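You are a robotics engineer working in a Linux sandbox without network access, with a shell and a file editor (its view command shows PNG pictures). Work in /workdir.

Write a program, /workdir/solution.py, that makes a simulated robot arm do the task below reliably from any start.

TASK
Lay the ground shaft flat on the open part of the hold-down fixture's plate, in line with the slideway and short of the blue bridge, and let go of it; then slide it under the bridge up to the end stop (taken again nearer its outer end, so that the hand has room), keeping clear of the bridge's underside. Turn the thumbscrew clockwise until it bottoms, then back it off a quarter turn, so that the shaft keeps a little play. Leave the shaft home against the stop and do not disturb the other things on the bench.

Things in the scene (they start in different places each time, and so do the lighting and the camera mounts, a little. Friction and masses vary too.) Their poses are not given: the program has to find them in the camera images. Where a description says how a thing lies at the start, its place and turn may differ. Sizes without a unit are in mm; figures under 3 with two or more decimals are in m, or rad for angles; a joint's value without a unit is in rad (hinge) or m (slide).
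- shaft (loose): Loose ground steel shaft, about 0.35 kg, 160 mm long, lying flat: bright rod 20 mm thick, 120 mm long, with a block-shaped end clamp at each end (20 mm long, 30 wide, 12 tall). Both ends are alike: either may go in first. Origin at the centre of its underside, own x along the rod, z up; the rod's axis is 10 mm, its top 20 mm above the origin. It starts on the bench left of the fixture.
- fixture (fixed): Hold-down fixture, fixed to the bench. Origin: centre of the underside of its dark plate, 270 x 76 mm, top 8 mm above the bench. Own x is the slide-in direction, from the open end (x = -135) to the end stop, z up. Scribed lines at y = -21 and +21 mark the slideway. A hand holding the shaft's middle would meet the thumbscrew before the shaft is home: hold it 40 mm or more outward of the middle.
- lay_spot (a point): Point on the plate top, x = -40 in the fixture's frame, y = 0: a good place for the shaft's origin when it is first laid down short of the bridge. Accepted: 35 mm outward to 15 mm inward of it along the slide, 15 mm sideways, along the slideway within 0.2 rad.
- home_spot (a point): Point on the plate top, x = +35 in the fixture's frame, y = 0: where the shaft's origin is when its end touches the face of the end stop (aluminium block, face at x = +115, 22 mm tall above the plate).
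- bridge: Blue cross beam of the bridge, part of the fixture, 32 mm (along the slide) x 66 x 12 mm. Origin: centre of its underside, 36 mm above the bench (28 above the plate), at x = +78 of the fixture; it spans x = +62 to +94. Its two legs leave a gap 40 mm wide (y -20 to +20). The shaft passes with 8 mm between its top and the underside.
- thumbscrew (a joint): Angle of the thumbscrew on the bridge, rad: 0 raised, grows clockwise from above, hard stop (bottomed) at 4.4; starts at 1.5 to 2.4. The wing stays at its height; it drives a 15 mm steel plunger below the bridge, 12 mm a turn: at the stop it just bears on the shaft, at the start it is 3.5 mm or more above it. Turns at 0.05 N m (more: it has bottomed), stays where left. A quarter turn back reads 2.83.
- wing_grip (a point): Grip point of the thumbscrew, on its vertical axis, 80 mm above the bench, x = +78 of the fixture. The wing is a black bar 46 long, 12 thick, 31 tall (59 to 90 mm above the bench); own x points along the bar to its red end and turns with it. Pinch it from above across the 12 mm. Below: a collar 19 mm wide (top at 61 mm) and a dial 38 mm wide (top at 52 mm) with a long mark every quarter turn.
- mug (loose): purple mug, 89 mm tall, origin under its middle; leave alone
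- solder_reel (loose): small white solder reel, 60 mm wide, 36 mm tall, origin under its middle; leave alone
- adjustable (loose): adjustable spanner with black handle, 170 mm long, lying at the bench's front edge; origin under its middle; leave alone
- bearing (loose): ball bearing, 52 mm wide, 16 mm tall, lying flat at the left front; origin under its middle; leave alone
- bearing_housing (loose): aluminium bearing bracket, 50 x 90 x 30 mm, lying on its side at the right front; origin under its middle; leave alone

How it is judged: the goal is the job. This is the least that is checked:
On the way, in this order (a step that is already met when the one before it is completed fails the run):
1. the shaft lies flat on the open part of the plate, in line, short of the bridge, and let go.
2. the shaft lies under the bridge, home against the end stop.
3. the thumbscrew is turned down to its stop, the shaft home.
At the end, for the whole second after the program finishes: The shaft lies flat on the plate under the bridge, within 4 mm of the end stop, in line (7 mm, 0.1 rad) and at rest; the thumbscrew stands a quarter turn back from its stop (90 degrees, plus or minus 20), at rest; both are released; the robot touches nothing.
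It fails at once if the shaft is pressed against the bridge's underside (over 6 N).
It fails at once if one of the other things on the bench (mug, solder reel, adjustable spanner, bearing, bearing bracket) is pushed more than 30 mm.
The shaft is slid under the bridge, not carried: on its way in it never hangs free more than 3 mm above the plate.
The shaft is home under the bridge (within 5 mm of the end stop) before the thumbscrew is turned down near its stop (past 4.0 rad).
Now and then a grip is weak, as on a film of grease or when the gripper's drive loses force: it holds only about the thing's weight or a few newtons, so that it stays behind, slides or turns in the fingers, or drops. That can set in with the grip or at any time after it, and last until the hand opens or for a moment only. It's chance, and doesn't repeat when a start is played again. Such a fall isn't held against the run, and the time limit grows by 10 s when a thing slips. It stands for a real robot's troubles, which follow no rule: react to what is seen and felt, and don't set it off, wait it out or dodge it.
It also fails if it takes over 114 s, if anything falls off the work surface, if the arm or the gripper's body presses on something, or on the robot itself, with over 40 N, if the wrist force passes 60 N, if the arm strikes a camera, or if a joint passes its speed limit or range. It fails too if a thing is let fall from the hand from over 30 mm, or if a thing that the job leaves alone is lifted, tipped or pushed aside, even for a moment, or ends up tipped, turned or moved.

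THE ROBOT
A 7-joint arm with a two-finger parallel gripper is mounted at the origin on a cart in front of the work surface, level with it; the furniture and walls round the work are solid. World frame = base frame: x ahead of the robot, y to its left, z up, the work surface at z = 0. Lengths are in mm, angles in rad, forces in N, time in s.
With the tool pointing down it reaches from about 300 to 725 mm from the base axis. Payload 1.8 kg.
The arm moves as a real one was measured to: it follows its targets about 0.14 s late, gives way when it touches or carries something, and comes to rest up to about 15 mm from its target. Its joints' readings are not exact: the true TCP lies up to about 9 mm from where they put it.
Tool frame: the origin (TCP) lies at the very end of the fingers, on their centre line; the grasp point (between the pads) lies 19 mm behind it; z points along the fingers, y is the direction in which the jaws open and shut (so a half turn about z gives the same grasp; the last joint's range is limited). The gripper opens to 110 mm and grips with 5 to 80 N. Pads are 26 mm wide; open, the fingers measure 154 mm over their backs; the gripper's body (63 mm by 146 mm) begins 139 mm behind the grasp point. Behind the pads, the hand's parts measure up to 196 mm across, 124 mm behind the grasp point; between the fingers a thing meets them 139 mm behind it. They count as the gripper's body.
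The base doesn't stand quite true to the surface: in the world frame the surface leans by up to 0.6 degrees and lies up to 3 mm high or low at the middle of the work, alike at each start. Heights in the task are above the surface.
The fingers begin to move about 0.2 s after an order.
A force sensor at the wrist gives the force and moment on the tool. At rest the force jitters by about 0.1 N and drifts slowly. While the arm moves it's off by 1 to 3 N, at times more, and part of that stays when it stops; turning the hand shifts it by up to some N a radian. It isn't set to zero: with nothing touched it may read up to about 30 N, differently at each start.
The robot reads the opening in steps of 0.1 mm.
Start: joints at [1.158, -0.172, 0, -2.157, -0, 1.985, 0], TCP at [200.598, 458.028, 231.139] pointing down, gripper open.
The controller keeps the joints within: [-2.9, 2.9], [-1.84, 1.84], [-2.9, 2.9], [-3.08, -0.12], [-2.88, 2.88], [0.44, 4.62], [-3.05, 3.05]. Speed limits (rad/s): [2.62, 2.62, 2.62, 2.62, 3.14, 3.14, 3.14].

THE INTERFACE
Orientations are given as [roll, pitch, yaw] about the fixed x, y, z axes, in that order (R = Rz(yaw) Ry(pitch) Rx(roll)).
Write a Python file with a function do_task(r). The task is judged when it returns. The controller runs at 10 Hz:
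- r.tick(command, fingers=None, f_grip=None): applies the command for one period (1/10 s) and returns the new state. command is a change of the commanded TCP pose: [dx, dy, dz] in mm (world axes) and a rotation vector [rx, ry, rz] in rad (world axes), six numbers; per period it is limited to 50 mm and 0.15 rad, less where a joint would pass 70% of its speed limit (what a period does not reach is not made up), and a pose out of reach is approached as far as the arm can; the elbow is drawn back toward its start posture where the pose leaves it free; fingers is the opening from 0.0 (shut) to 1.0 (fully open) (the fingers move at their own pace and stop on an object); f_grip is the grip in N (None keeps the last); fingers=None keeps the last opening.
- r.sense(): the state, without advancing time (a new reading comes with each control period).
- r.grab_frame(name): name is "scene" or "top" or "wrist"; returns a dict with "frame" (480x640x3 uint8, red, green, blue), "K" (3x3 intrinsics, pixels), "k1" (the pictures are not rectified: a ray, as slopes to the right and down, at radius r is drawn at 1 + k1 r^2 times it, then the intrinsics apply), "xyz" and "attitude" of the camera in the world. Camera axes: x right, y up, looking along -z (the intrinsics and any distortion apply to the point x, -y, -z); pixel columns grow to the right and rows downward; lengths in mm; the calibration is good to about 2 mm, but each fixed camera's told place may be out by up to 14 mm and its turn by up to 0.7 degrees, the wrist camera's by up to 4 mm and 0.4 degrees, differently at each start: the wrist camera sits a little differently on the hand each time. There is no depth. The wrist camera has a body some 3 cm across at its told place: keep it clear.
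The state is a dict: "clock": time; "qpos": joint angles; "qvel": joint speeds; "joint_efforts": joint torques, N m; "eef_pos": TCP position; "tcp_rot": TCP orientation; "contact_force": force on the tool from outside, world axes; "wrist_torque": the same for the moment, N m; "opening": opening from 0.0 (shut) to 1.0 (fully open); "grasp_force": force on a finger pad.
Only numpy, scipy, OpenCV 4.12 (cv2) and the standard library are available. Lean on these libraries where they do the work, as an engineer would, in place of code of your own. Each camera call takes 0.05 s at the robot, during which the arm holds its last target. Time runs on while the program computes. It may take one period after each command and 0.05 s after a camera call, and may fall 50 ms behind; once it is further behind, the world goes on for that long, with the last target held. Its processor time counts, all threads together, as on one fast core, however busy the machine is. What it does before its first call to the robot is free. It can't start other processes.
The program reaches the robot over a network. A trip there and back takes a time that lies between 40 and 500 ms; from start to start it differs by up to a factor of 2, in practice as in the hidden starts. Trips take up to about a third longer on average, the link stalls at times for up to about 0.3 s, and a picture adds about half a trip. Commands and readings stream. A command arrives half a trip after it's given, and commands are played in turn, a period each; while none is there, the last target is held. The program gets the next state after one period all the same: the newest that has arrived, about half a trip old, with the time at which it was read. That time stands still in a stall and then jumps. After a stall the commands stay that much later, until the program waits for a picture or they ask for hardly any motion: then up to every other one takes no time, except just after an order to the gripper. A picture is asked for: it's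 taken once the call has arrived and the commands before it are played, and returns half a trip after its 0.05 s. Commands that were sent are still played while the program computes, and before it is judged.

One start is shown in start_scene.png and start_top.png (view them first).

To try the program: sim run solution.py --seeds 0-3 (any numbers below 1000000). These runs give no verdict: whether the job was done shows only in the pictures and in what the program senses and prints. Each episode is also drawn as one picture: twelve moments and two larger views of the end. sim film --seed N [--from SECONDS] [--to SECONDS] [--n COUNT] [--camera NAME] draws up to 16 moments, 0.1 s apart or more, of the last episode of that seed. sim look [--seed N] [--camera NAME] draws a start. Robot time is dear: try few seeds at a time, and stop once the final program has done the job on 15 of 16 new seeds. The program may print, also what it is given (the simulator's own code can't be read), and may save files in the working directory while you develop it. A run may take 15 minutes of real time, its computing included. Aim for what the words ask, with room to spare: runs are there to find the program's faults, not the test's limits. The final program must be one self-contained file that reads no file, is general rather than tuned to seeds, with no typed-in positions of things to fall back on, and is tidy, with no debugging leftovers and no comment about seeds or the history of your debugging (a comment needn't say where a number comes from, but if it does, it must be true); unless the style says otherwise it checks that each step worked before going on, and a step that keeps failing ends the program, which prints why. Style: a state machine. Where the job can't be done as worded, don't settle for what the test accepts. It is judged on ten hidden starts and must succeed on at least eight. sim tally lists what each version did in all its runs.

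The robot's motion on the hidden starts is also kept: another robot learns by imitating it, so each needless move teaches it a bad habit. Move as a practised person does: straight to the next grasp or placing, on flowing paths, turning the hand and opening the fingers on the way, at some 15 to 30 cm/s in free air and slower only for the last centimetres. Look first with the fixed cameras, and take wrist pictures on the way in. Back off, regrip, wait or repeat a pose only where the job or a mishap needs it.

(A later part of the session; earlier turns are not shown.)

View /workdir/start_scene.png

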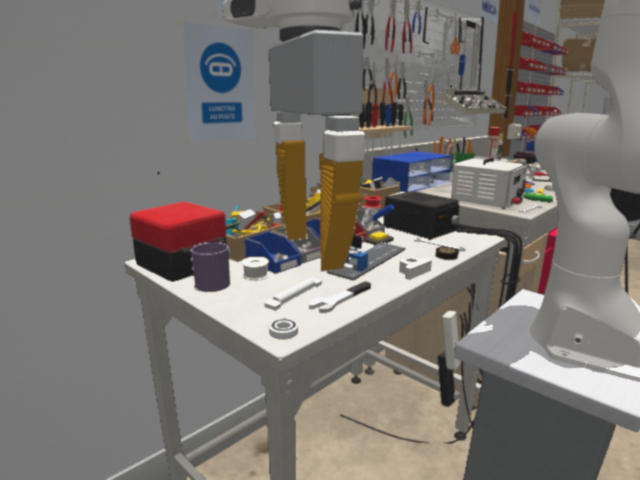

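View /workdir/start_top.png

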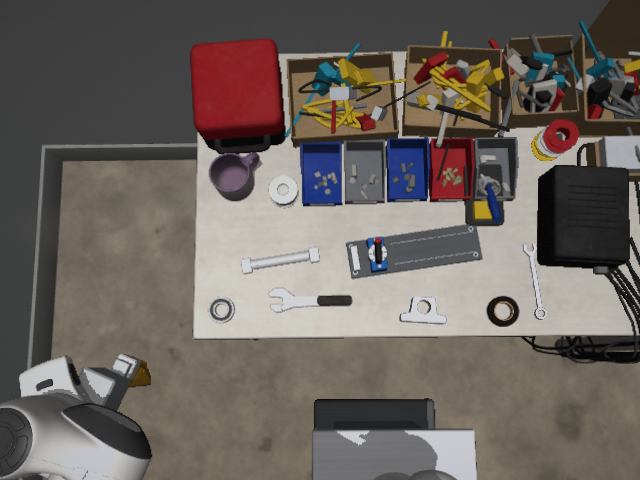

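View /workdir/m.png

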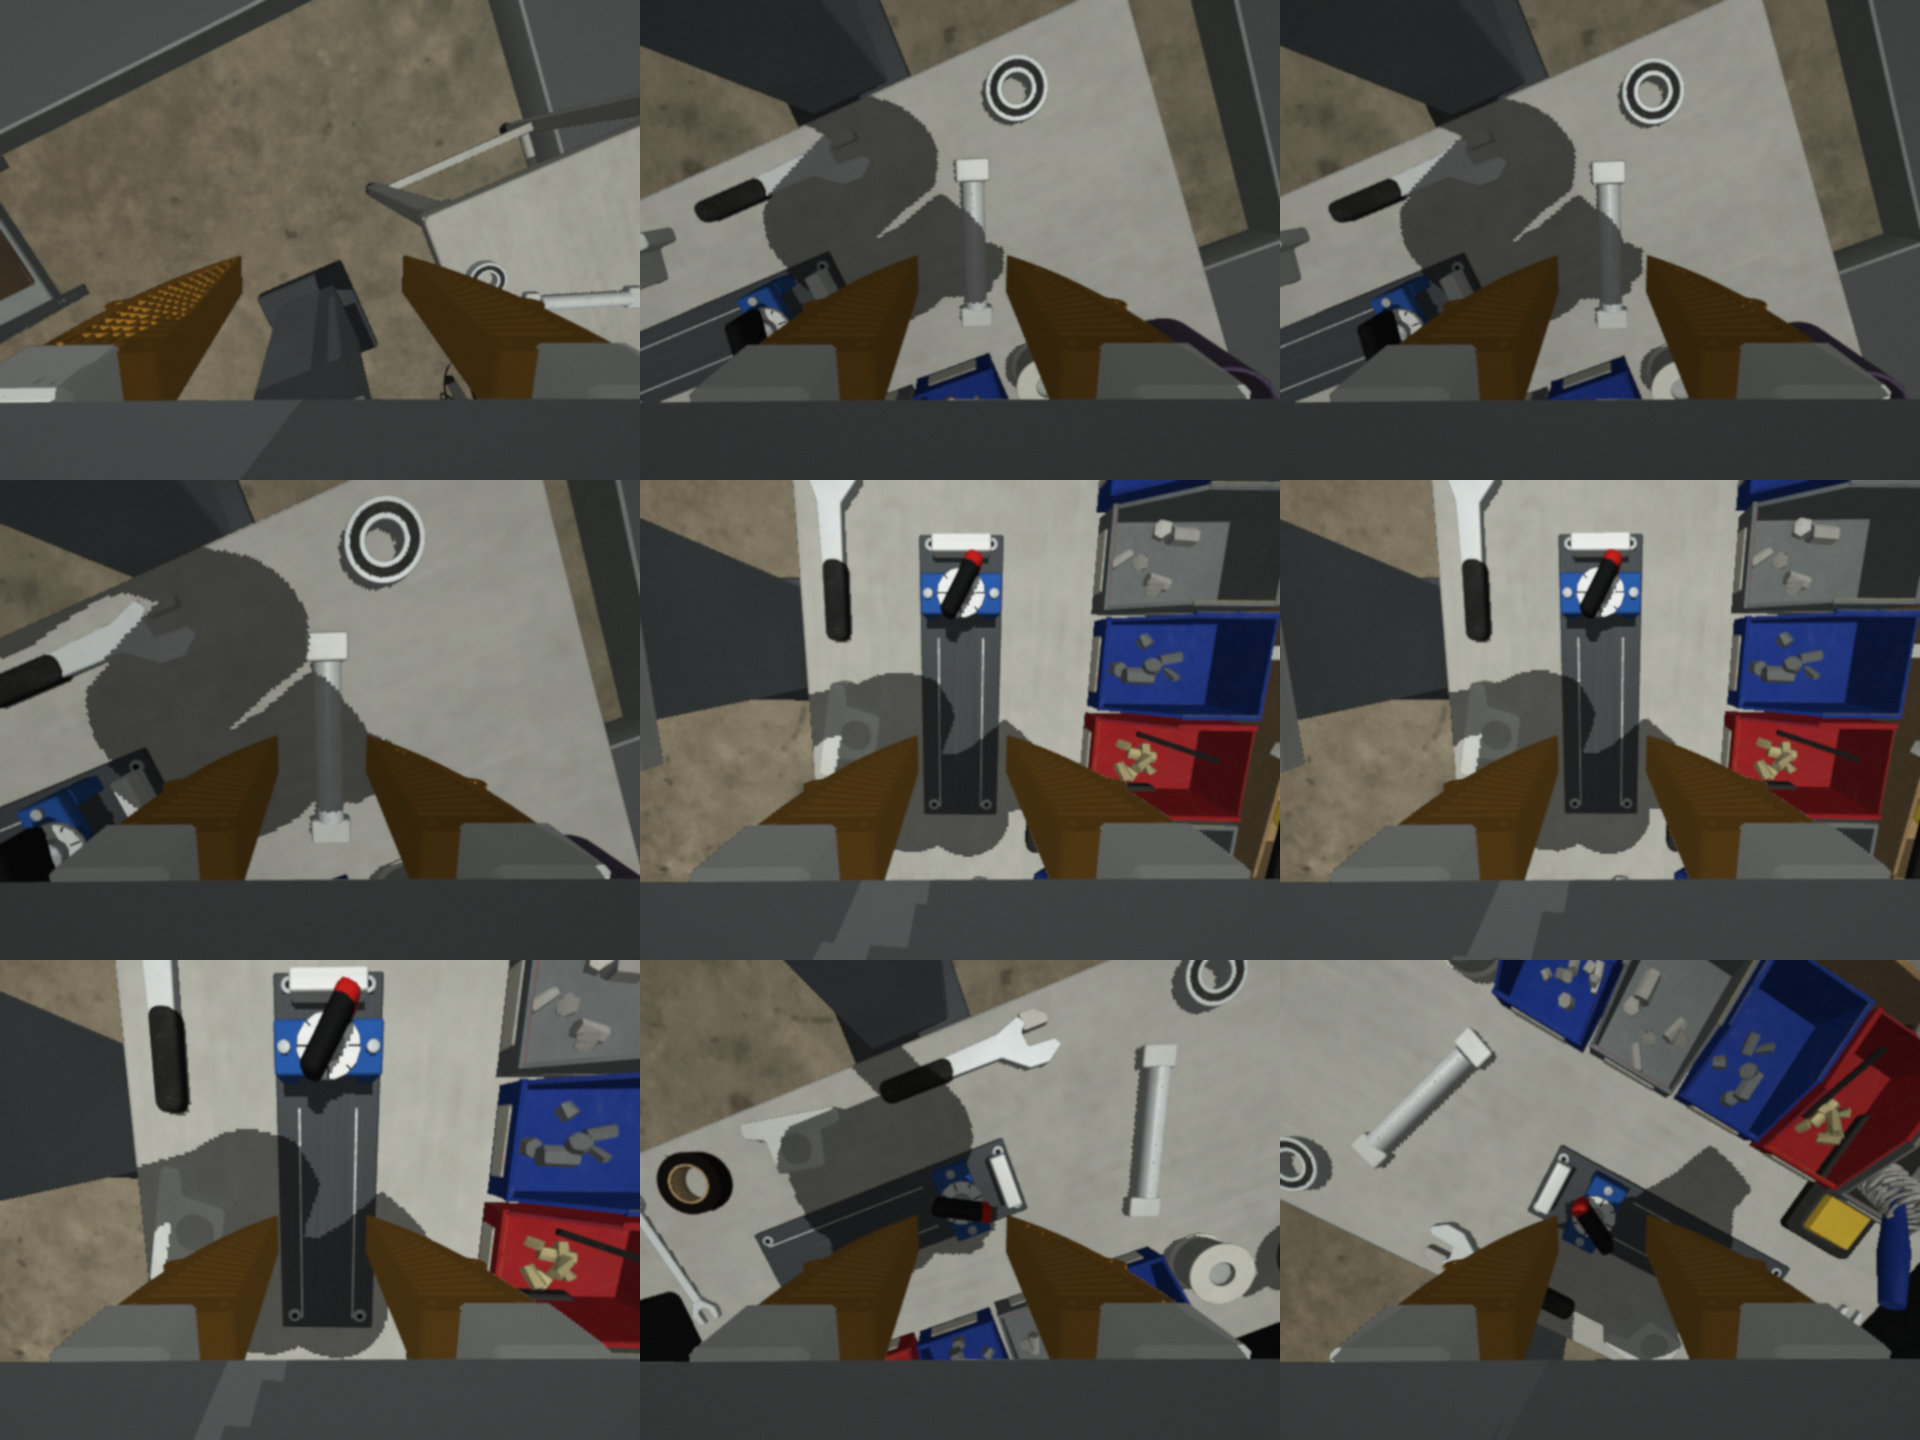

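```bash
cd /workdir; cat > an2.py <<'E'
import pickle,numpy as np,cv2
from scipy.spatial.transform import Rotation as Rot
np.set_printoptions(precision=1,suppress=True,linewidth=200)
DH=[(0,333,0),(0,0,-1),(0,316,1),(82.5,0,1),(-82.5,384,-1),(0,0,1),(88,0,1)]
def fk(q):
    T=np.eye(4);ax=[];o=[]
    for (a,d,al),t in zip(DH,q):
        A=np.eye(4);A[:3,:3]=Rot.from_euler('XZ',[al*np.pi/2,t]).as_matrix();A[:3,3]=[a,-d*np.sin(al*np.pi/2),d*np.cos(al*np.pi/2)]
        T=T@A;ax.append(T[:3,2]);o.append(T[:3,3])
    return T,np.array(ax),np.array(o)
log,pics=pickle.load(open('d/m0.pkl','rb'))
for i in (0,30,58,95,150):
    s=log[i][1];T,_,_=fk(s['qpos']);print(T[:3,:3].T@(s['eef_pos']-T[:3,3]),Rot.from_matrix(T[:3,:3].T@Rot.from_euler('xyz',s['tcp_rot']).as_matrix()).as_rotvec()*1000)
for i in list(range(22,60,2))+list(range(80,152,2)):
    c,s=log[i];c=log[i-3][0];T,ax,o=fk(s['qpos']);J=np.vstack([np.cross(ax,s['eef_pos']-o).T,ax.T])
    e=np.r_[s['eef_pos']-c[:3],(Rot.from_euler('xyz',s['tcp_rot'])*Rot.from_euler('xyz',[np.pi,0,c[3]]).inv()).as_rotvec()]
    print(i,np.linalg.pinv(J)@e*1000,(s['qvel']*100).round(),s['qpos']*1000)
im=[cv2.resize(pics[k][1]['frame'][:420,200:450,::-1],None,fx=2.5,fy=2.5,interpolation=cv2.INTER_CUBIC) for k in (2,3,6)]
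cv2.imwrite('m.png',np.hstack(im))
E
python3 an2.py
```

View /workdir/m.png

```text
[ -0.   -0.  348.3] [ 0.  0. -0.]
[  0.    0.  348.3] [-0.  0.  0.]
[  0.    0.  348.3] [-0.  0.  0.]
[  0.    0.  348.3] [-0.  0. -0.]
[  0.    0.  348.3] [-0.  0.  0.]
22 [ -1.  -21.5  -2.4 -26.2 -20.6   5.1  23.2] [-21.  24.  -0.  16.  10.   5. -75.] [  830.3    21.7  -409.3 -2272.9     2.2  2291.4 -2243.8]
24 [  1.  -16.8  -3.1 -21.7 -23.8   2.9  28.6] [-18.  12.  10.   9.   3.   1. -31.] [  791.8    57.4  -399.7 -2247.8    14.5  2297.2 -2348.7]
26 [  4.3 -11.6  -0.3 -16.3 -23.1   1.2  26. ] [-2.  0.  3. -0.  0.  0. -0.] [  749.4    71.4  -360.5 -2235.3    16.   2297.8 -2382.9]
28 [  4.6 -11.6   0.2 -16.3 -21.5   1.1  26.2] [-11.   0.  10.   0.   0.   0.   0.] [  734.4    71.4  -344.8 -2235.     16.   2297.8 -2382.9]
30 [  4.1 -11.    0.1 -16.  -19.    1.   24.4] [-11.  -0.  11.  -0.  -0.   0.  -0.] [  712.8    71.4  -323.6 -2234.8    16.   2297.8 -2382.9]
32 [  3.8 -10.4   0.2 -15.7 -16.6   1.   22.7] [-11.  -0.  10.   0.   0.   0.  -0.] [  691.6    71.4  -302.5 -2234.4    16.   2297.8 -2382.9]
34 [  3.6 -10.    0.4 -15.4 -14.3   1.   21. ] [-10.  -0.  10.   0.  -0.  -0.   0.] [  671.5    71.4  -282.2 -2234.1    16.   2297.8 -2382.9]
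36 [  3.3  -9.6   0.5 -15.2 -12.2   1.   19.5] [-9. -0.  9.  0. -0. -0.  0.] [  652.7    71.4  -263.3 -2233.9    16.   2297.8 -2382.9]
38 [  2.9  -9.    0.6 -14.8  -9.3   1.   17.5] [-1. -0.  1.  0. -0. -0.  0.] [  626.7    71.4  -237.5 -2233.6    16.   2297.8 -2382.9]
40 [  3.   -8.8   0.8 -14.3  -8.5   1.3  16.9] [-7.  3.  7. -0.  0.  4. -0.] [  617.1    72.4  -227.5 -2233.6    16.   2299.5 -2382.9]
42 [  3.5  -9.5   0.2  -5.7 -12.1  -4.9  19.3] [-8. 15.  8. -0. -0. 16. -0.] [  603.2    87.6  -213.6 -2233.6    16.   2317.8 -2382.9]
44 [  5.6  -1.1  -1.9   1.9 -20.7  -3.8  25.4] [-8. 24.  8. -6.  2. 29. -1.] [  586.3   132.9  -196.2 -2242.4    16.4  2371.9 -2383.2]
46 [  8.    3.6  -4.2   5.1 -25.1  -7.4  28.9] [-7. 20.  8. -2.  2. 19. -1.] [  572.4   177.6  -181.1 -2251.7    21.1  2420.5 -2385.9]
48 [  9.    8.8  -5.5   8.6 -26.1  -9.8  29.8] [-6.  4.  6.  0. -0.  3. -0.] [  559.5   201.9  -167.9 -2252.7    22.2  2441.8 -2386.4]
50 [  8.3   9.2  -5.1   8.8 -23.3  -9.   27.9] [-5. -0.  5.  0.  0.  0. -0.] [  548.3   203.1  -157.1 -2252.7    22.2  2444.  -2386.4]
52 [  7.5   9.4  -4.5   8.8 -20.5  -8.5  25.9] [-5. -0.  5.  0. -0.  1. -0.] [  538.3   203.1  -147.2 -2252.7    22.2  2444.5 -2386.4]
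54 [  6.9   9.6  -3.8   8.8 -17.9  -8.3  24.1] [-4.  0.  4.  0. -0.  0. -0.] [  529.    203.1  -137.9 -2252.7    22.2  2444.8 -2386.4]
56 [  6.4   9.8  -3.2   8.8 -15.5  -8.1  22.4] [-4.  0.  4.  0.  0. -0. -0.] [  520.4   203.1  -129.3 -2252.7    22.2  2445.  -2386.4]
58 [  5.8  10.   -2.7   8.8 -13.3  -7.9  20.8] [-4.  0.  4. -0.  0. -0.  0.] [  512.4   203.1  -121.3 -2252.7    22.2  2445.2 -2386.4]
80 [ -1.5  22.   -5.    1.6  22.6  19.5 -34.9] [-20.  -4.   0.   6.  -1.  -9.  25.] [  120.    -47.6  -276.6 -2349.7    -2.6  2303.8 -1849.5]
82 [  1.7  20.7  -1.8  -0.9  22.9  21.4 -31.7] [-12.  -0.   0.   5.  -0.  -5.  14.] [   89.    -50.2  -276.6 -2337.5    -2.7  2289.8 -1809.9]
84 [  0.9  20.1  -2.   -0.8  20.8  20.8 -23. ] [-1.  0.  2. -0. -0. -0.  2.] [   52.7   -50.2  -257.8 -2330.     -2.7  2282.1 -1786.6]
86 [  3.   20.    0.2  -2.   20.3  21.9 -23.8] [-5.  0.  5.  0. -0.  0.  0.] [   48.3   -50.2  -251.9 -2330.     -2.7  2282.  -1785.1]
88 [  2.9  19.7   0.2  -2.   19.   21.8 -22.9] [-8. -0.  7. -0.  0.  0.  0.] [   34.5   -50.2  -238.3 -2330.     -2.7  2281.9 -1785.1]
90 [  2.7  19.5   0.1  -2.   17.6  21.7 -21.8] [-7.  0.  8.  0.  0.  0. -0.] [   19.4   -50.2  -223.6 -2330.1    -2.7  2281.8 -1785.1]
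92 [  2.6  19.2   0.3  -2.   16.3  21.6 -20.8] [-7. -0.  7.  0. -0. -0. -0.] [    5.3   -50.2  -209.4 -2330.1    -2.7  2281.8 -1785.1]
94 [  2.6  19.1   0.4  -2.   15.1  21.6 -19.9] [-6.  0.  6. -0.  0.  0.  0.] [   -7.5   -50.2  -196.7 -2330.1    -2.7  2281.7 -1785.1]
96 [  2.5  18.7   0.5  -2.1  13.   21.4 -18.3] [-1. -0.  1.  0. -0.  0. -0.] [  -30.9   -50.2  -173.4 -2330.1    -2.7  2281.6 -1785.1]
98 [  2.5  18.7   0.6  -2.1  12.7  21.4 -18.1] [-3.  0.  3.  0. -0. -0.  0.] [  -33.7   -50.2  -170.6 -2330.1    -2.7  2281.6 -1785.1]
100 [  2.4  12.    0.8   1.8  10.5  10.2 -16.5] [-5.  0.  5. -2. -0.  0.  0.] [  -42.5   -50.   -161.8 -2330.8    -2.7  2281.6 -1785.1]
102 [  1.9  -2.3   1.4   2.5   3.8  -3.4 -11.4] [ -4.  17.   4. -13.  -0.  30.   0.] [  -52.5   -33.1  -152.3 -2350.1    -2.7  2318.9 -1785.1]
104 [ 2.  -5.4  1.9  1.4 -6.4 -7.7 -3.9] [ -4.  26.   5. -10.  -0.  33.   0.] [  -61.     12.6  -143.6 -2374.5    -2.7  2385.9 -1785.1]
106 [  2.8   2.    1.4   4.1 -14.3  -9.6   1.7] [-4. 16.  5. -1.  0. 14. -0.] [  -69.6    57.9  -134.4 -2384.5    -2.7  2434.4 -1785.1]
108 [  3.    7.6   1.1   6.4 -15.5  -9.1   2.6] [-4. -0.  4.  0. -0.  0.  0.] [  -77.9    72.2  -126.1 -2384.5    -2.7  2446.  -1785.1]
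110 [  2.8   7.6   1.    6.4 -14.8  -8.1   2.1] [-4. -0.  4.  0. -0.  0.  1.] [  -85.6    72.2  -118.7 -2384.5    -2.7  2447.1 -1785.1]
112 [  2.7   7.7   1.1   6.4 -14.1  -8.    1.6] [-3. -0.  3. -0. -0.  0.  0.] [  -92.6    72.2  -111.7 -2384.6    -2.7  2447.2 -1785.1]
114 [  2.7   7.7   1.1   6.4 -13.4  -7.9   1.1] [-3. -0.  3. -0. -0.  0. -0.] [  -99.1    72.2  -105.2 -2384.6    -2.7  2447.2 -1785.1]
116 [  2.6   7.8   1.2   6.5 -12.3  -7.9   0.3] [-0. -0.  0. -0.  0. -0.  0.] [ -110.5    72.2   -93.9 -2384.6    -2.7  2447.3 -1785.1]
118 [  2.6   7.8   1.2   6.5 -12.1  -7.9   0.2] [-2.  0.  2. -0. -0. -0. -0.] [ -111.9    72.2   -92.4 -2384.5    -2.7  2447.3 -1785.1]
120 [  2.4  15.6   1.5   5.2 -10.5   3.1  -0.9] [-2. -3.  2.  3.  0. -2. -0.] [ -116.     71.2   -88.3 -2383.5    -2.7  2447.1 -1785.1]
122 [ 2.  28.6  2.   9.1 -5.1 11.8 -4.8] [ -2. -21.   2.  12.  -0. -34.  -0.] [ -120.8    46.4   -83.6 -2367.1    -2.7  2405.7 -1785.1]
124 [ 1.9 30.6  1.9  9.4  0.6 16.1 -9.1] [ -3. -27.   3.  11.   0. -35.  -0.] [ -124.9    -0.    -79.6 -2343.7    -2.7  2338.7 -1785.1]
126 [  2.   17.5   1.3   4.2   3.5  15.4 -11.2] [ -2. -13.   2.   2.  -0. -13.  -0.] [ -129.6   -43.9   -75.1 -2328.5    -2.7  2286.9 -1785.1]
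128 [  2.2  13.7   1.3   0.2   3.7  17.3 -11.4] [-1. -0.  3.  0. -0. -2.  0.] [ -133.4   -54.2   -71.  -2327.7    -2.7  2277.4 -1785.1]
130 [ 3.4 15.   2.9  1.7  3.2 15.6 -5.7] [ -0.  -0.   7.  -0.  -0.  -1. -27.] [ -133.9   -54.2   -63.2 -2327.7    -2.7  2275.9 -1798.9]
132 [ 2.5 21.4  1.8  9.5  1.5 12.7 -9.7] [  0.   0.  15.  -0.  -0.  -1. -78.] [ -133.9   -54.2   -41.4 -2327.6    -2.7  2274.3 -1906.4]
134 [  1.3  31.5   0.6  21.2  -1.1   8.9 -15.5] [  15.   -0.   11.   -0.    0.   -0. -103.] [ -118.1   -54.2   -13.7 -2327.9    -2.7  2272.4 -2108.5]
136 [ 0.6 39.2  1.2 28.3 -3.5  7.3  6.6] [  21.   -1.   10.   -2.    0.   -0. -113.] [  -80.8   -55.      7.5 -2330.9    -2.7  2272.4 -2330.8]
138 [ 1.6 39.7  3.  28.6 -5.6  6.8 16.4] [ 17.  -1.   6.  -2.   0.  -0. -89.] [  -40.5   -58.2    25.  -2334.9    -2.7  2272.4 -2547.6]
140 [-0.7 38.   1.9 27.2 -6.7  6.7 34.4] [  9.  -0.   2.  -0.   0.   0. -48.] [  -15.4   -60.1    33.2 -2336.4    -2.7  2272.4 -2680.6]
142 [-1.7 37.3  0.8 26.6 -7.   6.8 30.9] [  1.  -0.   0.   0.   0.   0. -12.] [   -5.4   -60.3    34.4 -2336.5    -2.7  2272.4 -2738.8]
144 [-1.7 37.3  0.3 26.5 -7.   6.9 22.2] [ 0.  0. -0. -0.  0. -0. -2.] [   -5.2   -60.3    34.3 -2336.5    -2.7  2272.4 -2750.2]
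146 [-1.6 37.3  0.2 26.5 -7.   6.9 20.7] [ 0.  0.  0.  0.  0.  0. -0.] [   -5.2   -60.3    34.3 -2336.5    -2.7  2272.4 -2751.7]
148 [-1.6 37.3  0.2 26.5 -7.   6.9 20.2] [-0.  0.  0. -0.  0.  0. -0.] [   -5.2   -60.3    34.3 -2336.5    -2.7  2272.4 -2752.3]
150 [-1.6 37.3  0.2 26.5 -7.   6.9 20.2] [ 0. -0. -0.  0.  0. -0.  0.] [   -5.2   -60.3    34.4 -2336.5    -2.7  2272.4 -2752.2]
```

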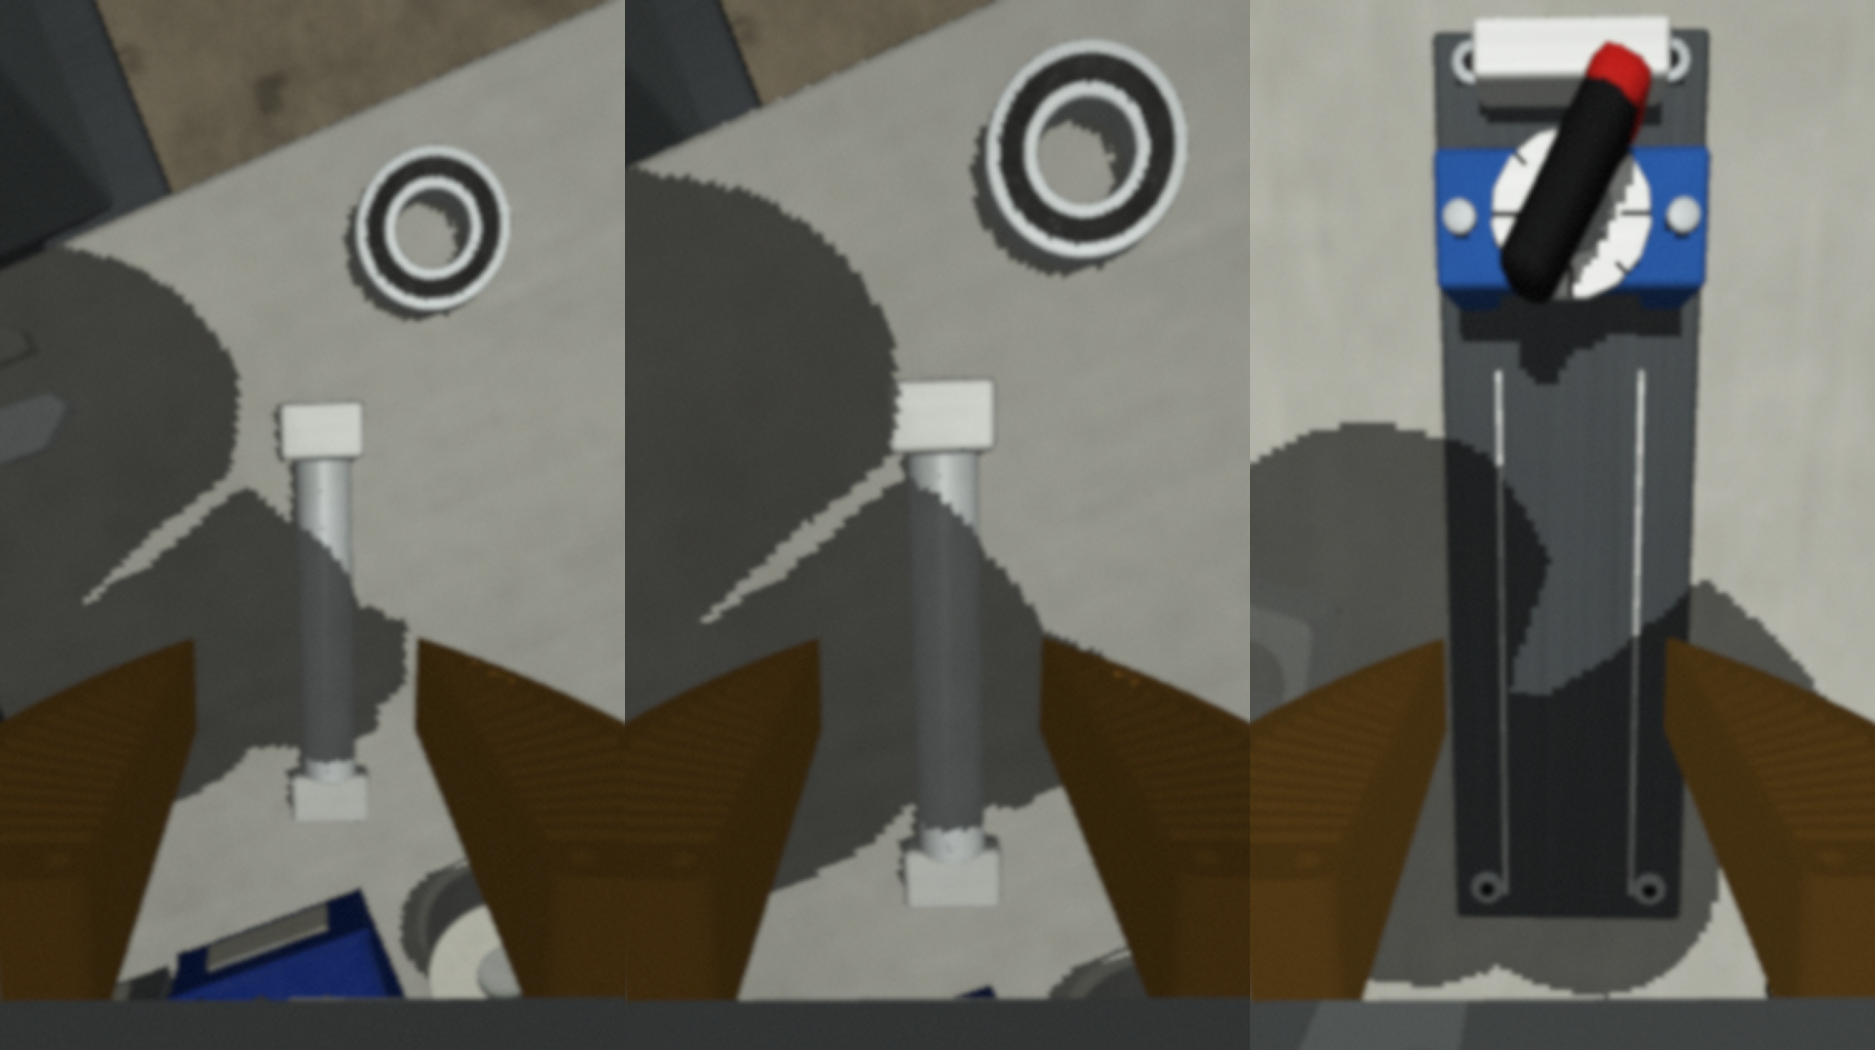

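```bash
cd /workdir; cat > arm.py <<'E'
import numpy as np
from scipy.spatial.transform import Rotation as Rot
DH=[(0,.333,0),(0,0,-1),(0,.316,1),(.0825,0,1),(-.0825,.384,-1),(0,0,1),(.088,0,1)]
def frames(q):
    T=np.eye(4);out=[]
    for (a,d,al),t in zip(DH,q):
        ca,sa=(1,0) if al==0 else (0,al);c,s=np.cos(t),np.sin(t)
        T=T@np.array([[c,-s,0,a],[s*ca,c*ca,-sa,-sa*d],[s*sa,c*sa,ca,ca*d],[0,0,0,1]]);out.append(T)
    return np.array(out)
def fkj(q,L=.3483):
    F=frames(q);p=F[-1,:3,3]+L*F[-1,:3,2];ax=F[:,:3,2]
    return p,F[-1,:3,:3],np.vstack([np.cross(ax,p-F[:,:3,3]).T,ax.T])
Q0=np.array([1.158,-0.172,0,-2.157,0,1.985,0])
def ik(q,p,R,k=.04):
    _,_,J=fkj(q);q=q+k*(np.eye(7)-np.linalg.pinv(J)@J)@(Q0-q)
    for _ in range(4):
        a,B,J=fkj(q);q=q+np.linalg.pinv(J)@np.r_[p-a,Rot.from_matrix(R@B.T).as_rotvec()]
    return q
E
cat > an3.py <<'E'
from arm import *
import pickle
np.set_printoptions(precision=2,suppress=True,linewidth=200)
log,pics=pickle.load(open('d/m0.pkl','rb'))
for i in list(range(46,66))+list(range(90,150)):
    c,s=log[i];print(i,s['joint_efforts'],(s['qvel']*100).round())
E
python3 an3.py
```

```text
46 [ -1.19 -36.58  -0.07  21.5    1.47   2.99  -0.39] [-7. 20.  8. -2.  2. 19. -1.]
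47 [ -1.18 -37.22  -0.12  21.37   1.47   3.    -0.39] [-6. 12.  7.  0.  0. 10. -0.]
48 [ -1.17 -37.07  -0.07  21.22   1.39   2.98  -0.37] [-6.  4.  6.  0. -0.  3. -0.]
49 [ -1.15 -36.59   0.01  20.97   1.31   2.9   -0.37] [-5.  0.  5. -0. -0.  2.  0.]
50 [ -1.13 -36.67   0.08  20.99   1.25   2.92  -0.37] [-5. -0.  5.  0.  0.  0. -0.]
51 [ -1.12 -36.69   0.11  21.     1.19   2.91  -0.35] [-5. -0.  5. -0.  0.  1.  0.]
52 [ -1.13 -36.73   0.14  21.01   1.12   2.91  -0.35] [-5. -0.  5.  0. -0.  1. -0.]
53 [ -1.14 -36.76   0.16  21.02   1.06   2.91  -0.33] [-4. -0.  5.  0.  0.  0.  0.]
54 [ -1.15 -36.78   0.18  21.02   1.01   2.92  -0.32] [-4.  0.  4.  0. -0.  0. -0.]
55 [ -1.14 -36.82   0.21  21.03   0.95   2.91  -0.31] [-4. -0.  4. -0.  0. -0.  0.]
56 [ -1.14 -36.84   0.25  21.04   0.91   2.91  -0.31] [-4.  0.  4.  0.  0. -0. -0.]
57 [ -1.15 -36.87   0.28  21.04   0.85   2.92  -0.31] [-4. -0.  4. -0.  0.  0. -0.]
58 [ -1.15 -36.88   0.3   21.05   0.81   2.92  -0.3 ] [-4.  0.  4. -0.  0. -0.  0.]
59 [ -1.11 -36.93   0.38  21.06   0.73   2.91  -0.29] [-1.  0.  1. -0. -0.  0. -0.]
60 [ -1.19 -36.95   0.4   21.06   0.72   2.92  -0.28] [-1.  0.  1.  0. -0.  0. -1.]
61 [ -1.3  -37.01   0.29  21.04   0.7    2.91  -0.24] [-2. -0.  2. -0. -0. -0. -0.]
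62 [ -1.51 -37.19   0.08  20.96   0.72   2.89  -0.13] [-3. -0.  2. -0. -0.  0.  0.]
63 [ -1.75 -37.58  -0.17  20.8    0.81   2.84   0.08] [-4.  0.  0.  0.  0. -0.  0.]
64 [ -1.92 -38.22  -0.65  20.55   0.93   2.76   0.41] [-9. -0.  0. -0. -0.  0.  1.]
65 [ -1.86 -39.03  -1.16  20.23   0.91   2.63   0.42] [-12.  -1.  -0.  -0.  -0.   0.  12.]
90 [ -1.55 -31.13   0.79  24.3    0.19   2.28   0.35] [-7.  0.  8.  0.  0.  0. -0.]
91 [ -1.56 -31.17   0.77  24.3    0.21   2.29   0.36] [-7.  0.  7.  0. -0. -0.  0.]
92 [ -1.57 -31.2    0.76  24.3    0.24   2.29   0.35] [-7. -0.  7.  0. -0. -0. -0.]
93 [ -1.56 -31.24   0.75  24.3    0.27   2.28   0.34] [-7.  0.  7.  0.  0. -0. -0.]
94 [ -1.56 -31.27   0.74  24.29   0.28   2.28   0.34] [-6.  0.  6. -0.  0.  0.  0.]
95 [ -1.56 -31.3    0.73  24.29   0.31   2.28   0.33] [-6.  0.  6. -0.  0. -0.  0.]
96 [ -1.53 -31.36   0.7   24.28   0.34   2.28   0.33] [-1. -0.  1.  0. -0.  0. -0.]
97 [ -1.61 -31.29   0.77  24.22   0.35   2.3    0.32] [-1. -0.  1.  0. -0. -0. -0.]
98 [ -1.62 -30.92   0.74  23.9    0.39   2.34   0.32] [-3.  0.  3.  0. -0. -0.  0.]
99 [ -1.6  -29.7    0.7   22.87   0.44   2.49   0.31] [-4.  0.  5. -0.  0. -0.  0.]
100 [ -1.57 -27.91   0.68  21.63   0.54   2.91   0.29] [-5.  0.  5. -2. -0.  0.  0.]
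101 [ -1.51 -26.84   0.71  21.05   0.69   2.94   0.25] [ -5.   8.   4. -10.   0.  20.  -0.]
102 [ -1.5  -27.83   0.65  21.53   0.84   2.93   0.22] [ -4.  17.   4. -13.  -0.  30.   0.]
103 [ -1.55 -28.87   0.58  21.58   1.03   2.97   0.19] [ -4.  24.   5. -13.   0.  35.   0.]
104 [ -1.59 -30.4    0.44  21.7    1.19   2.99   0.17] [ -4.  26.   5. -10.  -0.  33.   0.]
105 [ -1.62 -31.88   0.33  21.72   1.28   3.03   0.17] [-4. 23.  5. -5. -0. 25. -0.]
106 [ -1.63 -32.83   0.26  21.57   1.31   3.05   0.16] [-4. 16.  5. -1.  0. 14. -0.]
107 [ -1.62 -32.91   0.24  21.4    1.3    3.03   0.16] [-4.  7.  4.  0. -0.  6. -0.]
108 [ -1.6  -32.33   0.27  21.13   1.27   3.01   0.16] [-4. -0.  4.  0. -0.  0.  0.]
109 [ -1.58 -32.28   0.3   21.06   1.25   2.93   0.17] [-4. -0.  3. -0.  0.  1. -0.]
110 [ -1.57 -32.32   0.31  21.09   1.23   2.96   0.16] [-4. -0.  4.  0. -0.  0.  1.]
111 [ -1.58 -32.33   0.32  21.1    1.22   2.96   0.17] [-4. -0.  4.  0. -0. -0.  0.]
112 [ -1.58 -32.35   0.32  21.1    1.2    2.96   0.17] [-3. -0.  3. -0. -0.  0.  0.]
113 [ -1.59 -32.36   0.32  21.09   1.19   2.96   0.18] [-3. -0.  3.  0. -1. -0.  0.]
114 [ -1.59 -32.37   0.34  21.1    1.18   2.95   0.18] [-3. -0.  3. -0. -0.  0. -0.]
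115 [ -1.59 -32.38   0.34  21.1    1.16   2.95   0.18] [-3.  0.  3.  0.  0. -0.  0.]
116 [ -1.56 -32.39   0.36  21.1    1.14   2.96   0.18] [-0. -0.  0. -0.  0. -0.  0.]
117 [ -1.6  -32.45   0.39  21.14   1.14   2.95   0.18] [-0.  0.  0. -0. -0.  0.  0.]
118 [ -1.62 -32.88   0.37  21.42   1.11   2.9    0.19] [-2.  0.  2. -0. -0. -0. -0.]
119 [ -1.61 -34.33   0.37  22.36   1.06   2.72   0.2 ] [-2. -0.  2. -0. -0. -0. -0.]
120 [ -1.6  -35.63   0.36  23.1    1.     2.29   0.22] [-2. -3.  2.  3.  0. -2. -0.]
121 [ -1.6  -36.28   0.38  23.6    0.91   2.31   0.23] [ -2. -11.   2.   8.  -0. -20.  -0.]
122 [ -1.6  -35.55   0.42  23.56   0.82   2.33   0.24] [ -2. -21.   2.  12.  -0. -34.  -0.]
123 [ -1.59 -34.29   0.45  23.34   0.76   2.29   0.25] [ -2. -26.   2.  13.  -0. -38.   0.]
124 [ -1.58 -32.51   0.5   23.06   0.72   2.23   0.25] [ -3. -27.   3.  11.   0. -35.  -0.]
125 [ -1.55 -30.78   0.55  22.93   0.69   2.19   0.25] [ -2. -21.   2.   7.   0. -24.   0.]
126 [ -1.54 -30.15   0.58  23.11   0.69   2.2    0.25] [ -2. -13.   2.   2.  -0. -13.  -0.]
127 [ -1.51 -30.35   0.61  23.52   0.7    2.25   0.24] [-2. -4.  2.  0.  0. -4.  0.]
128 [ -1.31 -30.91   0.8   23.77   0.64   2.33   0.04] [-1. -0.  3.  0. -0. -2.  0.]
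129 [ -0.86 -30.96   1.15  23.61   0.45   2.28  -0.48] [-0. -0.  5.  0. -0. -1. -5.]
130 [ -0.55 -31.07   1.07  23.47   0.5    2.29  -0.49] [ -0.  -0.   7.  -0.  -0.  -1. -27.]
131 [  0.26 -31.26   1.1   23.18   0.58   2.27  -0.46] [  0.  -0.  12.  -0.  -0.  -1. -56.]
132 [  1.17 -31.45   1.07  22.9    0.67   2.26  -0.43] [  0.   0.  15.  -0.  -0.  -1. -78.]
133 [  1.63 -31.68   1.18  22.55   0.78   2.26  -0.38] [  8.  -0.  13.  -0.  -0.  -1. -99.]
134 [  1.15 -31.89   0.81  22.4    0.85   2.23  -0.34] [  15.   -0.   11.   -0.    0.   -0. -103.]
135 [  0.9  -32.1    0.61  22.43   0.92   2.25  -0.34] [  19.   -1.   11.   -2.   -0.   -0. -112.]
136 [  0.5  -32.13   0.24  22.5    0.99   2.28  -0.29] [  21.   -1.   10.   -2.    0.   -0. -113.]
137 [  0.13 -31.98  -0.11  22.52   1.03   2.29  -0.26] [  20.   -2.    8.   -2.    0.   -0. -105.]
138 [ -0.13 -31.79  -0.36  22.51   1.04   2.27  -0.26] [ 17.  -1.   6.  -2.   0.  -0. -89.]
139 [ -0.2  -31.68  -0.41  22.49   1.01   2.26  -0.26] [ 14.  -1.   5.  -1.   0.  -0. -73.]
140 [ -0.16 -31.61  -0.39  22.47   0.98   2.26  -0.27] [  9.  -0.   2.  -0.   0.   0. -48.]
141 [  0.02 -31.63  -0.21  22.47   0.93   2.27  -0.3 ] [  5.   0.   0.  -0.   0.  -0. -28.]
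142 [  0.41 -31.64  -0.03  22.47   0.87   2.27  -0.35] [  1.  -0.   0.   0.   0.   0. -12.]
143 [  0.59 -31.63   0.01  22.47   0.85   2.26  -0.37] [-0. -0.  0. -0. -0. -0. -5.]
144 [  0.66 -31.63  -0.02  22.47   0.83   2.26  -0.38] [ 0.  0. -0. -0.  0. -0. -2.]
145 [  0.7  -31.64  -0.06  22.47   0.83   2.26  -0.39] [ 0.  0. -0.  0. -0.  0. -1.]
146 [  0.71 -31.64  -0.08  22.47   0.82   2.26  -0.39] [ 0.  0.  0.  0.  0.  0. -0.]
147 [  0.77 -31.63  -0.14  22.48   0.82   2.26  -0.39] [-1. -0.  0. -0. -0.  0. -0.]
148 [  0.81 -31.63  -0.18  22.47   0.8    2.26  -0.39] [-0.  0.  0. -0.  0.  0. -0.]
149 [  0.85 -31.64  -0.24  22.48   0.81   2.26  -0.39] [ 0.  0. -0.  0. -0. -0.  0.]
```

```bash
cd /workdir; cat > an4.py <<'E'
from arm import *
import pickle
np.set_printoptions(precision=2,suppress=True,linewidth=200)
log,pics=pickle.load(open('d/m0.pkl','rb'))
log=log[:151]
def targets(k):
    q=Q0.copy();Q=[]
    for c,s in log:
        q=ik(q,c[:3]/1e3,Rot.from_euler('xyz',[np.pi,0,c[3]]).as_matrix(),k);Q.append(q)
    return np.array(Q)
t=np.array([s['clock'] for c,s in log]);qm=np.array([s['qpos'] for c,s in log])
def grav(q):
    F=frames(q);cols=[]
    for l in range(1,7):
        for v in ([0,0,0,1],[1,0,0,0],[0,1,0,0],[0,0,1,0]):
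            p=(F[l]@v)[:3];c=np.zeros(7)
            for j in range(l+1): c[j]=np.cross(F[j,:3,2],p-v[3]*F[j,:3,3])[2]
            cols.append(c)
    return np.array(cols).T
idx=[i for i in range(5,148) if not 72<=i<=78 and not any(0<=i-p[0]<3 for p in pics)]
G={i:grav(qm[i]) for i in idx}
for k in (.04,.05,.06):
  Q=targets(k);print(k,np.abs((Q-qm)[[36,58,95,115]]*1000).round(0)[:,[0,2]].ravel())
  for d in (1,1.5,2,2.5):
    A=[];b=[]
    for i in idx:
        s=log[i][1];qt=np.array([np.interp(i-d,np.arange(len(Q)),Q[:,j]) for j in range(7)])
        e=qt-qm[i];v=s['qvel'];J=fkj(qm[i],0.107)[2]
        A.append(np.column_stack([J[:3].T@J[:3]@e,J[3:].T@J[3:]@e,np.diag(e),-J[:3].T@J[:3]@v,-J[3:].T@J[3:]@v,-np.diag(v),G[i]]));b.append(s['joint_efforts'])
    A=np.vstack(A);b=np.hstack(b);x=np.linalg.lstsq(A,b,rcond=1e-8)[0]
    print(d,np.std((A@x-b).reshape(-1,7),0),x[:18])
    if k==.05 and d==2:
        for i in idx[::3]: print(i,log[i][1]['joint_efforts']-G[i]@x[18:],np.sign((log[i][1]['qvel']*50).round()))
E
python3 an4.py
```

```text
0.04 [127. 132. 107. 110. 487. 485. 538. 539.]
1 [0.54 0.32 0.34 0.42 0.23 0.3  0.21] [217.89   3.66  -1.19  15.88  -0.76  36.08   0.29  13.66   2.42  43.72   0.56  -7.59   1.1   -2.98   5.74  -3.63   1.62   0.29]
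1.5 [0.54 0.42 0.38 0.37 0.23 0.35 0.2 ] [279.21   4.6   -1.13  10.48  -0.79  48.78  -0.33  14.66   2.4   41.28   0.55  -7.45   0.56  -3.44   8.52  -3.85   1.17   0.15]
2 [0.62 0.58 0.45 0.37 0.24 0.37 0.24] [313.96   0.63  -1.14   7.53  -0.74  57.15   0.28  11.96   2.33  30.36  -0.11  -7.17   0.71  -4.11   8.84  -4.5    0.21   0.04]
2.5 [0.67 0.71 0.47 0.45 0.25 0.37 0.25] [296.79  -1.07  -1.18   8.58  -0.71  55.87   0.52   8.4    2.39  13.67  -0.26  -6.91   0.13  -4.1    5.19  -4.56  -0.63  -0.05]
0.05 [106. 111.  80.  83. 503. 502. 535. 537.]
1 [0.55 0.33 0.34 0.42 0.24 0.31 0.21] [216.05   3.26  -1.16  15.32  -0.73  36.2    0.5   13.62   2.35  43.59   0.48  -7.74   0.84  -3.08   5.75  -3.56   1.65   0.28]
1.5 [0.55 0.44 0.38 0.38 0.24 0.35 0.21] [275.45   3.85  -1.11   9.92  -0.75  48.8   -0.01  14.59   2.35  40.95   0.43  -7.58   0.29  -3.53   8.47  -3.81   1.2    0.15]
2 [0.63 0.6  0.45 0.38 0.24 0.37 0.25] [307.16  -0.08  -1.12   7.07  -0.71  56.98   0.62  12.01   2.3   29.93  -0.19  -7.29   0.42  -4.17   8.7   -4.42   0.26   0.05]
5 [-1.01 -1.23 -0.23  0.27  0.21 -0.4  -0.45] [ 0.  0. -1. -1.  0.  0. -1.]
8 [-1.8  -1.73 -0.68 -0.51  0.04 -0.99 -0.43] [-1.  0. -1. -1. -1.  1. -1.]
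11 [-1.37 -1.5  -0.3  -0.77 -0.2  -1.17 -0.38] [-1.  0. -1. -1. -1.  1. -1.]
14 [-0.75  0.81  0.26 -0.2  -0.2  -0.36 -0.32] [-1.  1. -1. -1. -1.  1. -1.]
17 [-0.41  0.1   0.64  1.31  0.64  0.44 -0.28] [-1.  1. -1.  0.  0.  1. -1.]
20 [-0.2  -0.25  0.81  2.29  0.59  0.7  -0.26] [-1.  1. -1.  1.  1.  1. -1.]
23 [-0.23 -0.13  1.82  1.72  0.34  0.65 -0.28] [-1.  1.  1.  1.  1.  1. -1.]
29 [-1.16  0.38  0.75  1.62 -0.02  0.52 -0.37] [-1.  0.  1.  0.  0.  0.  0.]
32 [-1.14  0.25  0.76  1.6  -0.06  0.5  -0.34] [-1.  0.  1.  0.  0.  0.  0.]
35 [-1.13  0.13  0.75  1.59 -0.1   0.49 -0.31] [-1.  0.  1.  0.  0.  0.  0.]
41 [-1.14  1.7   0.78 -0.33  0.04  0.65 -0.32] [-1.  1.  1.  0.  0.  1.  0.]
44 [-1.13  0.66  0.53 -0.54  0.21  0.8  -0.39] [-1.  1.  1. -1.  1.  1. -1.]
47 [-1.18 -0.5   0.18 -0.41  0.07  0.36 -0.38] [-1.  1.  1.  0.  0.  1.  0.]
50 [-1.13  0.33  0.28 -0.76 -0.06  0.24 -0.36] [-1.  0.  1.  0.  0.  0.  0.]
53 [-1.14  0.2   0.29 -0.72 -0.13  0.25 -0.32] [-1.  0.  1.  0.  0.  0.  0.]
56 [-1.14  0.1   0.32 -0.7  -0.19  0.24 -0.3 ] [-1.  0.  1.  0.  0.  0.  0.]
62 [-1.51 -0.28  0.04 -0.77 -0.2   0.21 -0.12] [-1.  0.  1.  0.  0.  0.  0.]
65 [-1.86 -2.13 -1.2  -1.51 -0.01 -0.05  0.42] [-1.  0.  0.  0.  0.  0.  1.]
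68 [-1.93 -2.88 -1.45 -1.14 -0.26 -0.21  0.38] [-1. -1. -1. -1.  0. -1.  1.]
71 [-1.48 -2.11 -0.71 -1.   -0.76 -0.19  0.36] [-1. -1. -1. -1.  0. -1.  1.]
81 [-0.88 -2.4   0.38  1.51 -0.43 -0.12  0.34] [-1.  0.  0.  1.  0. -1.  1.]
87 [-1.62 -2.49  0.49  1.75 -0.24 -0.1   0.38] [-1.  0.  1.  0.  0.  0.  0.]
90 [-1.55 -2.46  0.53  1.73 -0.2  -0.1   0.35] [-1.  0.  1.  0.  0.  0.  0.]
93 [-1.56 -2.46  0.52  1.74 -0.18 -0.09  0.34] [-1.  0.  1.  0.  0.  0.  0.]
99 [-1.6  -0.78  0.55  0.32 -0.09  0.13  0.31] [-1.  0.  1.  0.  0.  0.  0.]
102 [-1.5   1.53  0.58 -0.79  0.18  0.6   0.21] [-1.  1.  1. -1.  0.  1.  0.]
105 [-1.62 -0.22  0.37 -0.31  0.28  0.31  0.17] [-1.  1.  1. -1.  0.  1.  0.]
108 [-1.6   0.69  0.3  -1.05  0.15 -0.15  0.17] [-1.  0.  1.  0.  0.  0.  0.]
111 [-1.58  0.6   0.32 -1.    0.14 -0.12  0.17] [-1.  0.  1.  0.  0.  0.  0.]
114 [-1.59  0.56  0.31 -1.    0.12 -0.13  0.18] [-1.  0.  1.  0.  0.  0.  0.]
120 [-1.6  -2.87  0.29  1.12 -0.01 -0.66  0.22] [-1. -1.  1.  1.  0. -1.  0.]
123 [-1.59 -2.53  0.42  0.8  -0.16 -0.67  0.25] [-1. -1.  1.  1.  0. -1.  0.]
126 [-1.54 -0.97  0.61  0.66 -0.08 -0.08  0.25] [-1. -1.  1.  1.  0. -1.  0.]
129 [-0.86 -2.14  1.21  1.16 -0.3   0.05 -0.48] [ 0.  0.  1.  0.  0.  0. -1.]
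132 [ 1.17 -2.6   1.18  0.38 -0.15 -0.03 -0.43] [ 0.  0.  1.  0.  0.  0. -1.]
135 [ 0.9  -3.35  0.81 -0.11  0.04 -0.07 -0.34] [ 1.  0.  1. -1.  0.  0. -1.]
138 [-0.13 -3.34 -0.1   0.02  0.16  0.   -0.26] [ 1. -1.  1. -1.  0.  0. -1.]
141 [ 0.02 -3.42  0.09  0.1   0.08  0.11 -0.3 ] [ 1.  0.  0.  0.  0.  0. -1.]
144 [ 0.66 -3.43  0.27  0.12  0.    0.12 -0.38] [ 0.  0.  0.  0.  0.  0. -1.]
147 [ 0.77 -3.43  0.15  0.13 -0.01  0.12 -0.39] [0. 0. 0. 0. 0. 0. 0.]
2.5 [0.67 0.72 0.46 0.46 0.25 0.37 0.26] [288.94  -1.58  -1.16   8.11  -0.67  55.59   0.84   8.65   2.35  13.55  -0.29  -7.03  -0.15  -4.16   5.02  -4.49  -0.57  -0.05]
0.06 [ 89.  94.  61.  64. 520. 518. 532. 534.]
1 [0.56 0.34 0.34 0.43 0.24 0.31 0.22] [213.82   2.94  -1.14  14.86  -0.7   36.32   0.65  13.54   2.28  43.36   0.41  -7.85   0.64  -3.17   5.76  -3.52   1.67   0.27]
1.5 [0.56 0.45 0.38 0.39 0.24 0.36 0.22] [271.11   3.22  -1.09   9.52  -0.72  48.79   0.23  14.47   2.29  40.51   0.33  -7.68   0.09  -3.61   8.41  -3.8    1.22   0.14]
2 [0.64 0.61 0.44 0.39 0.24 0.38 0.25] [299.85  -0.65  -1.11   6.83  -0.68  56.73   0.87  11.95   2.24  29.42  -0.26  -7.38   0.2   -4.23   8.54  -4.38   0.29   0.04]
2.5 [0.68 0.73 0.46 0.47 0.25 0.37 0.26] [280.83  -1.97  -1.15   7.88  -0.64  55.25   1.07   8.76   2.3   13.4   -0.32  -7.13  -0.37  -4.21   4.84  -4.44  -0.53  -0.05]
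```

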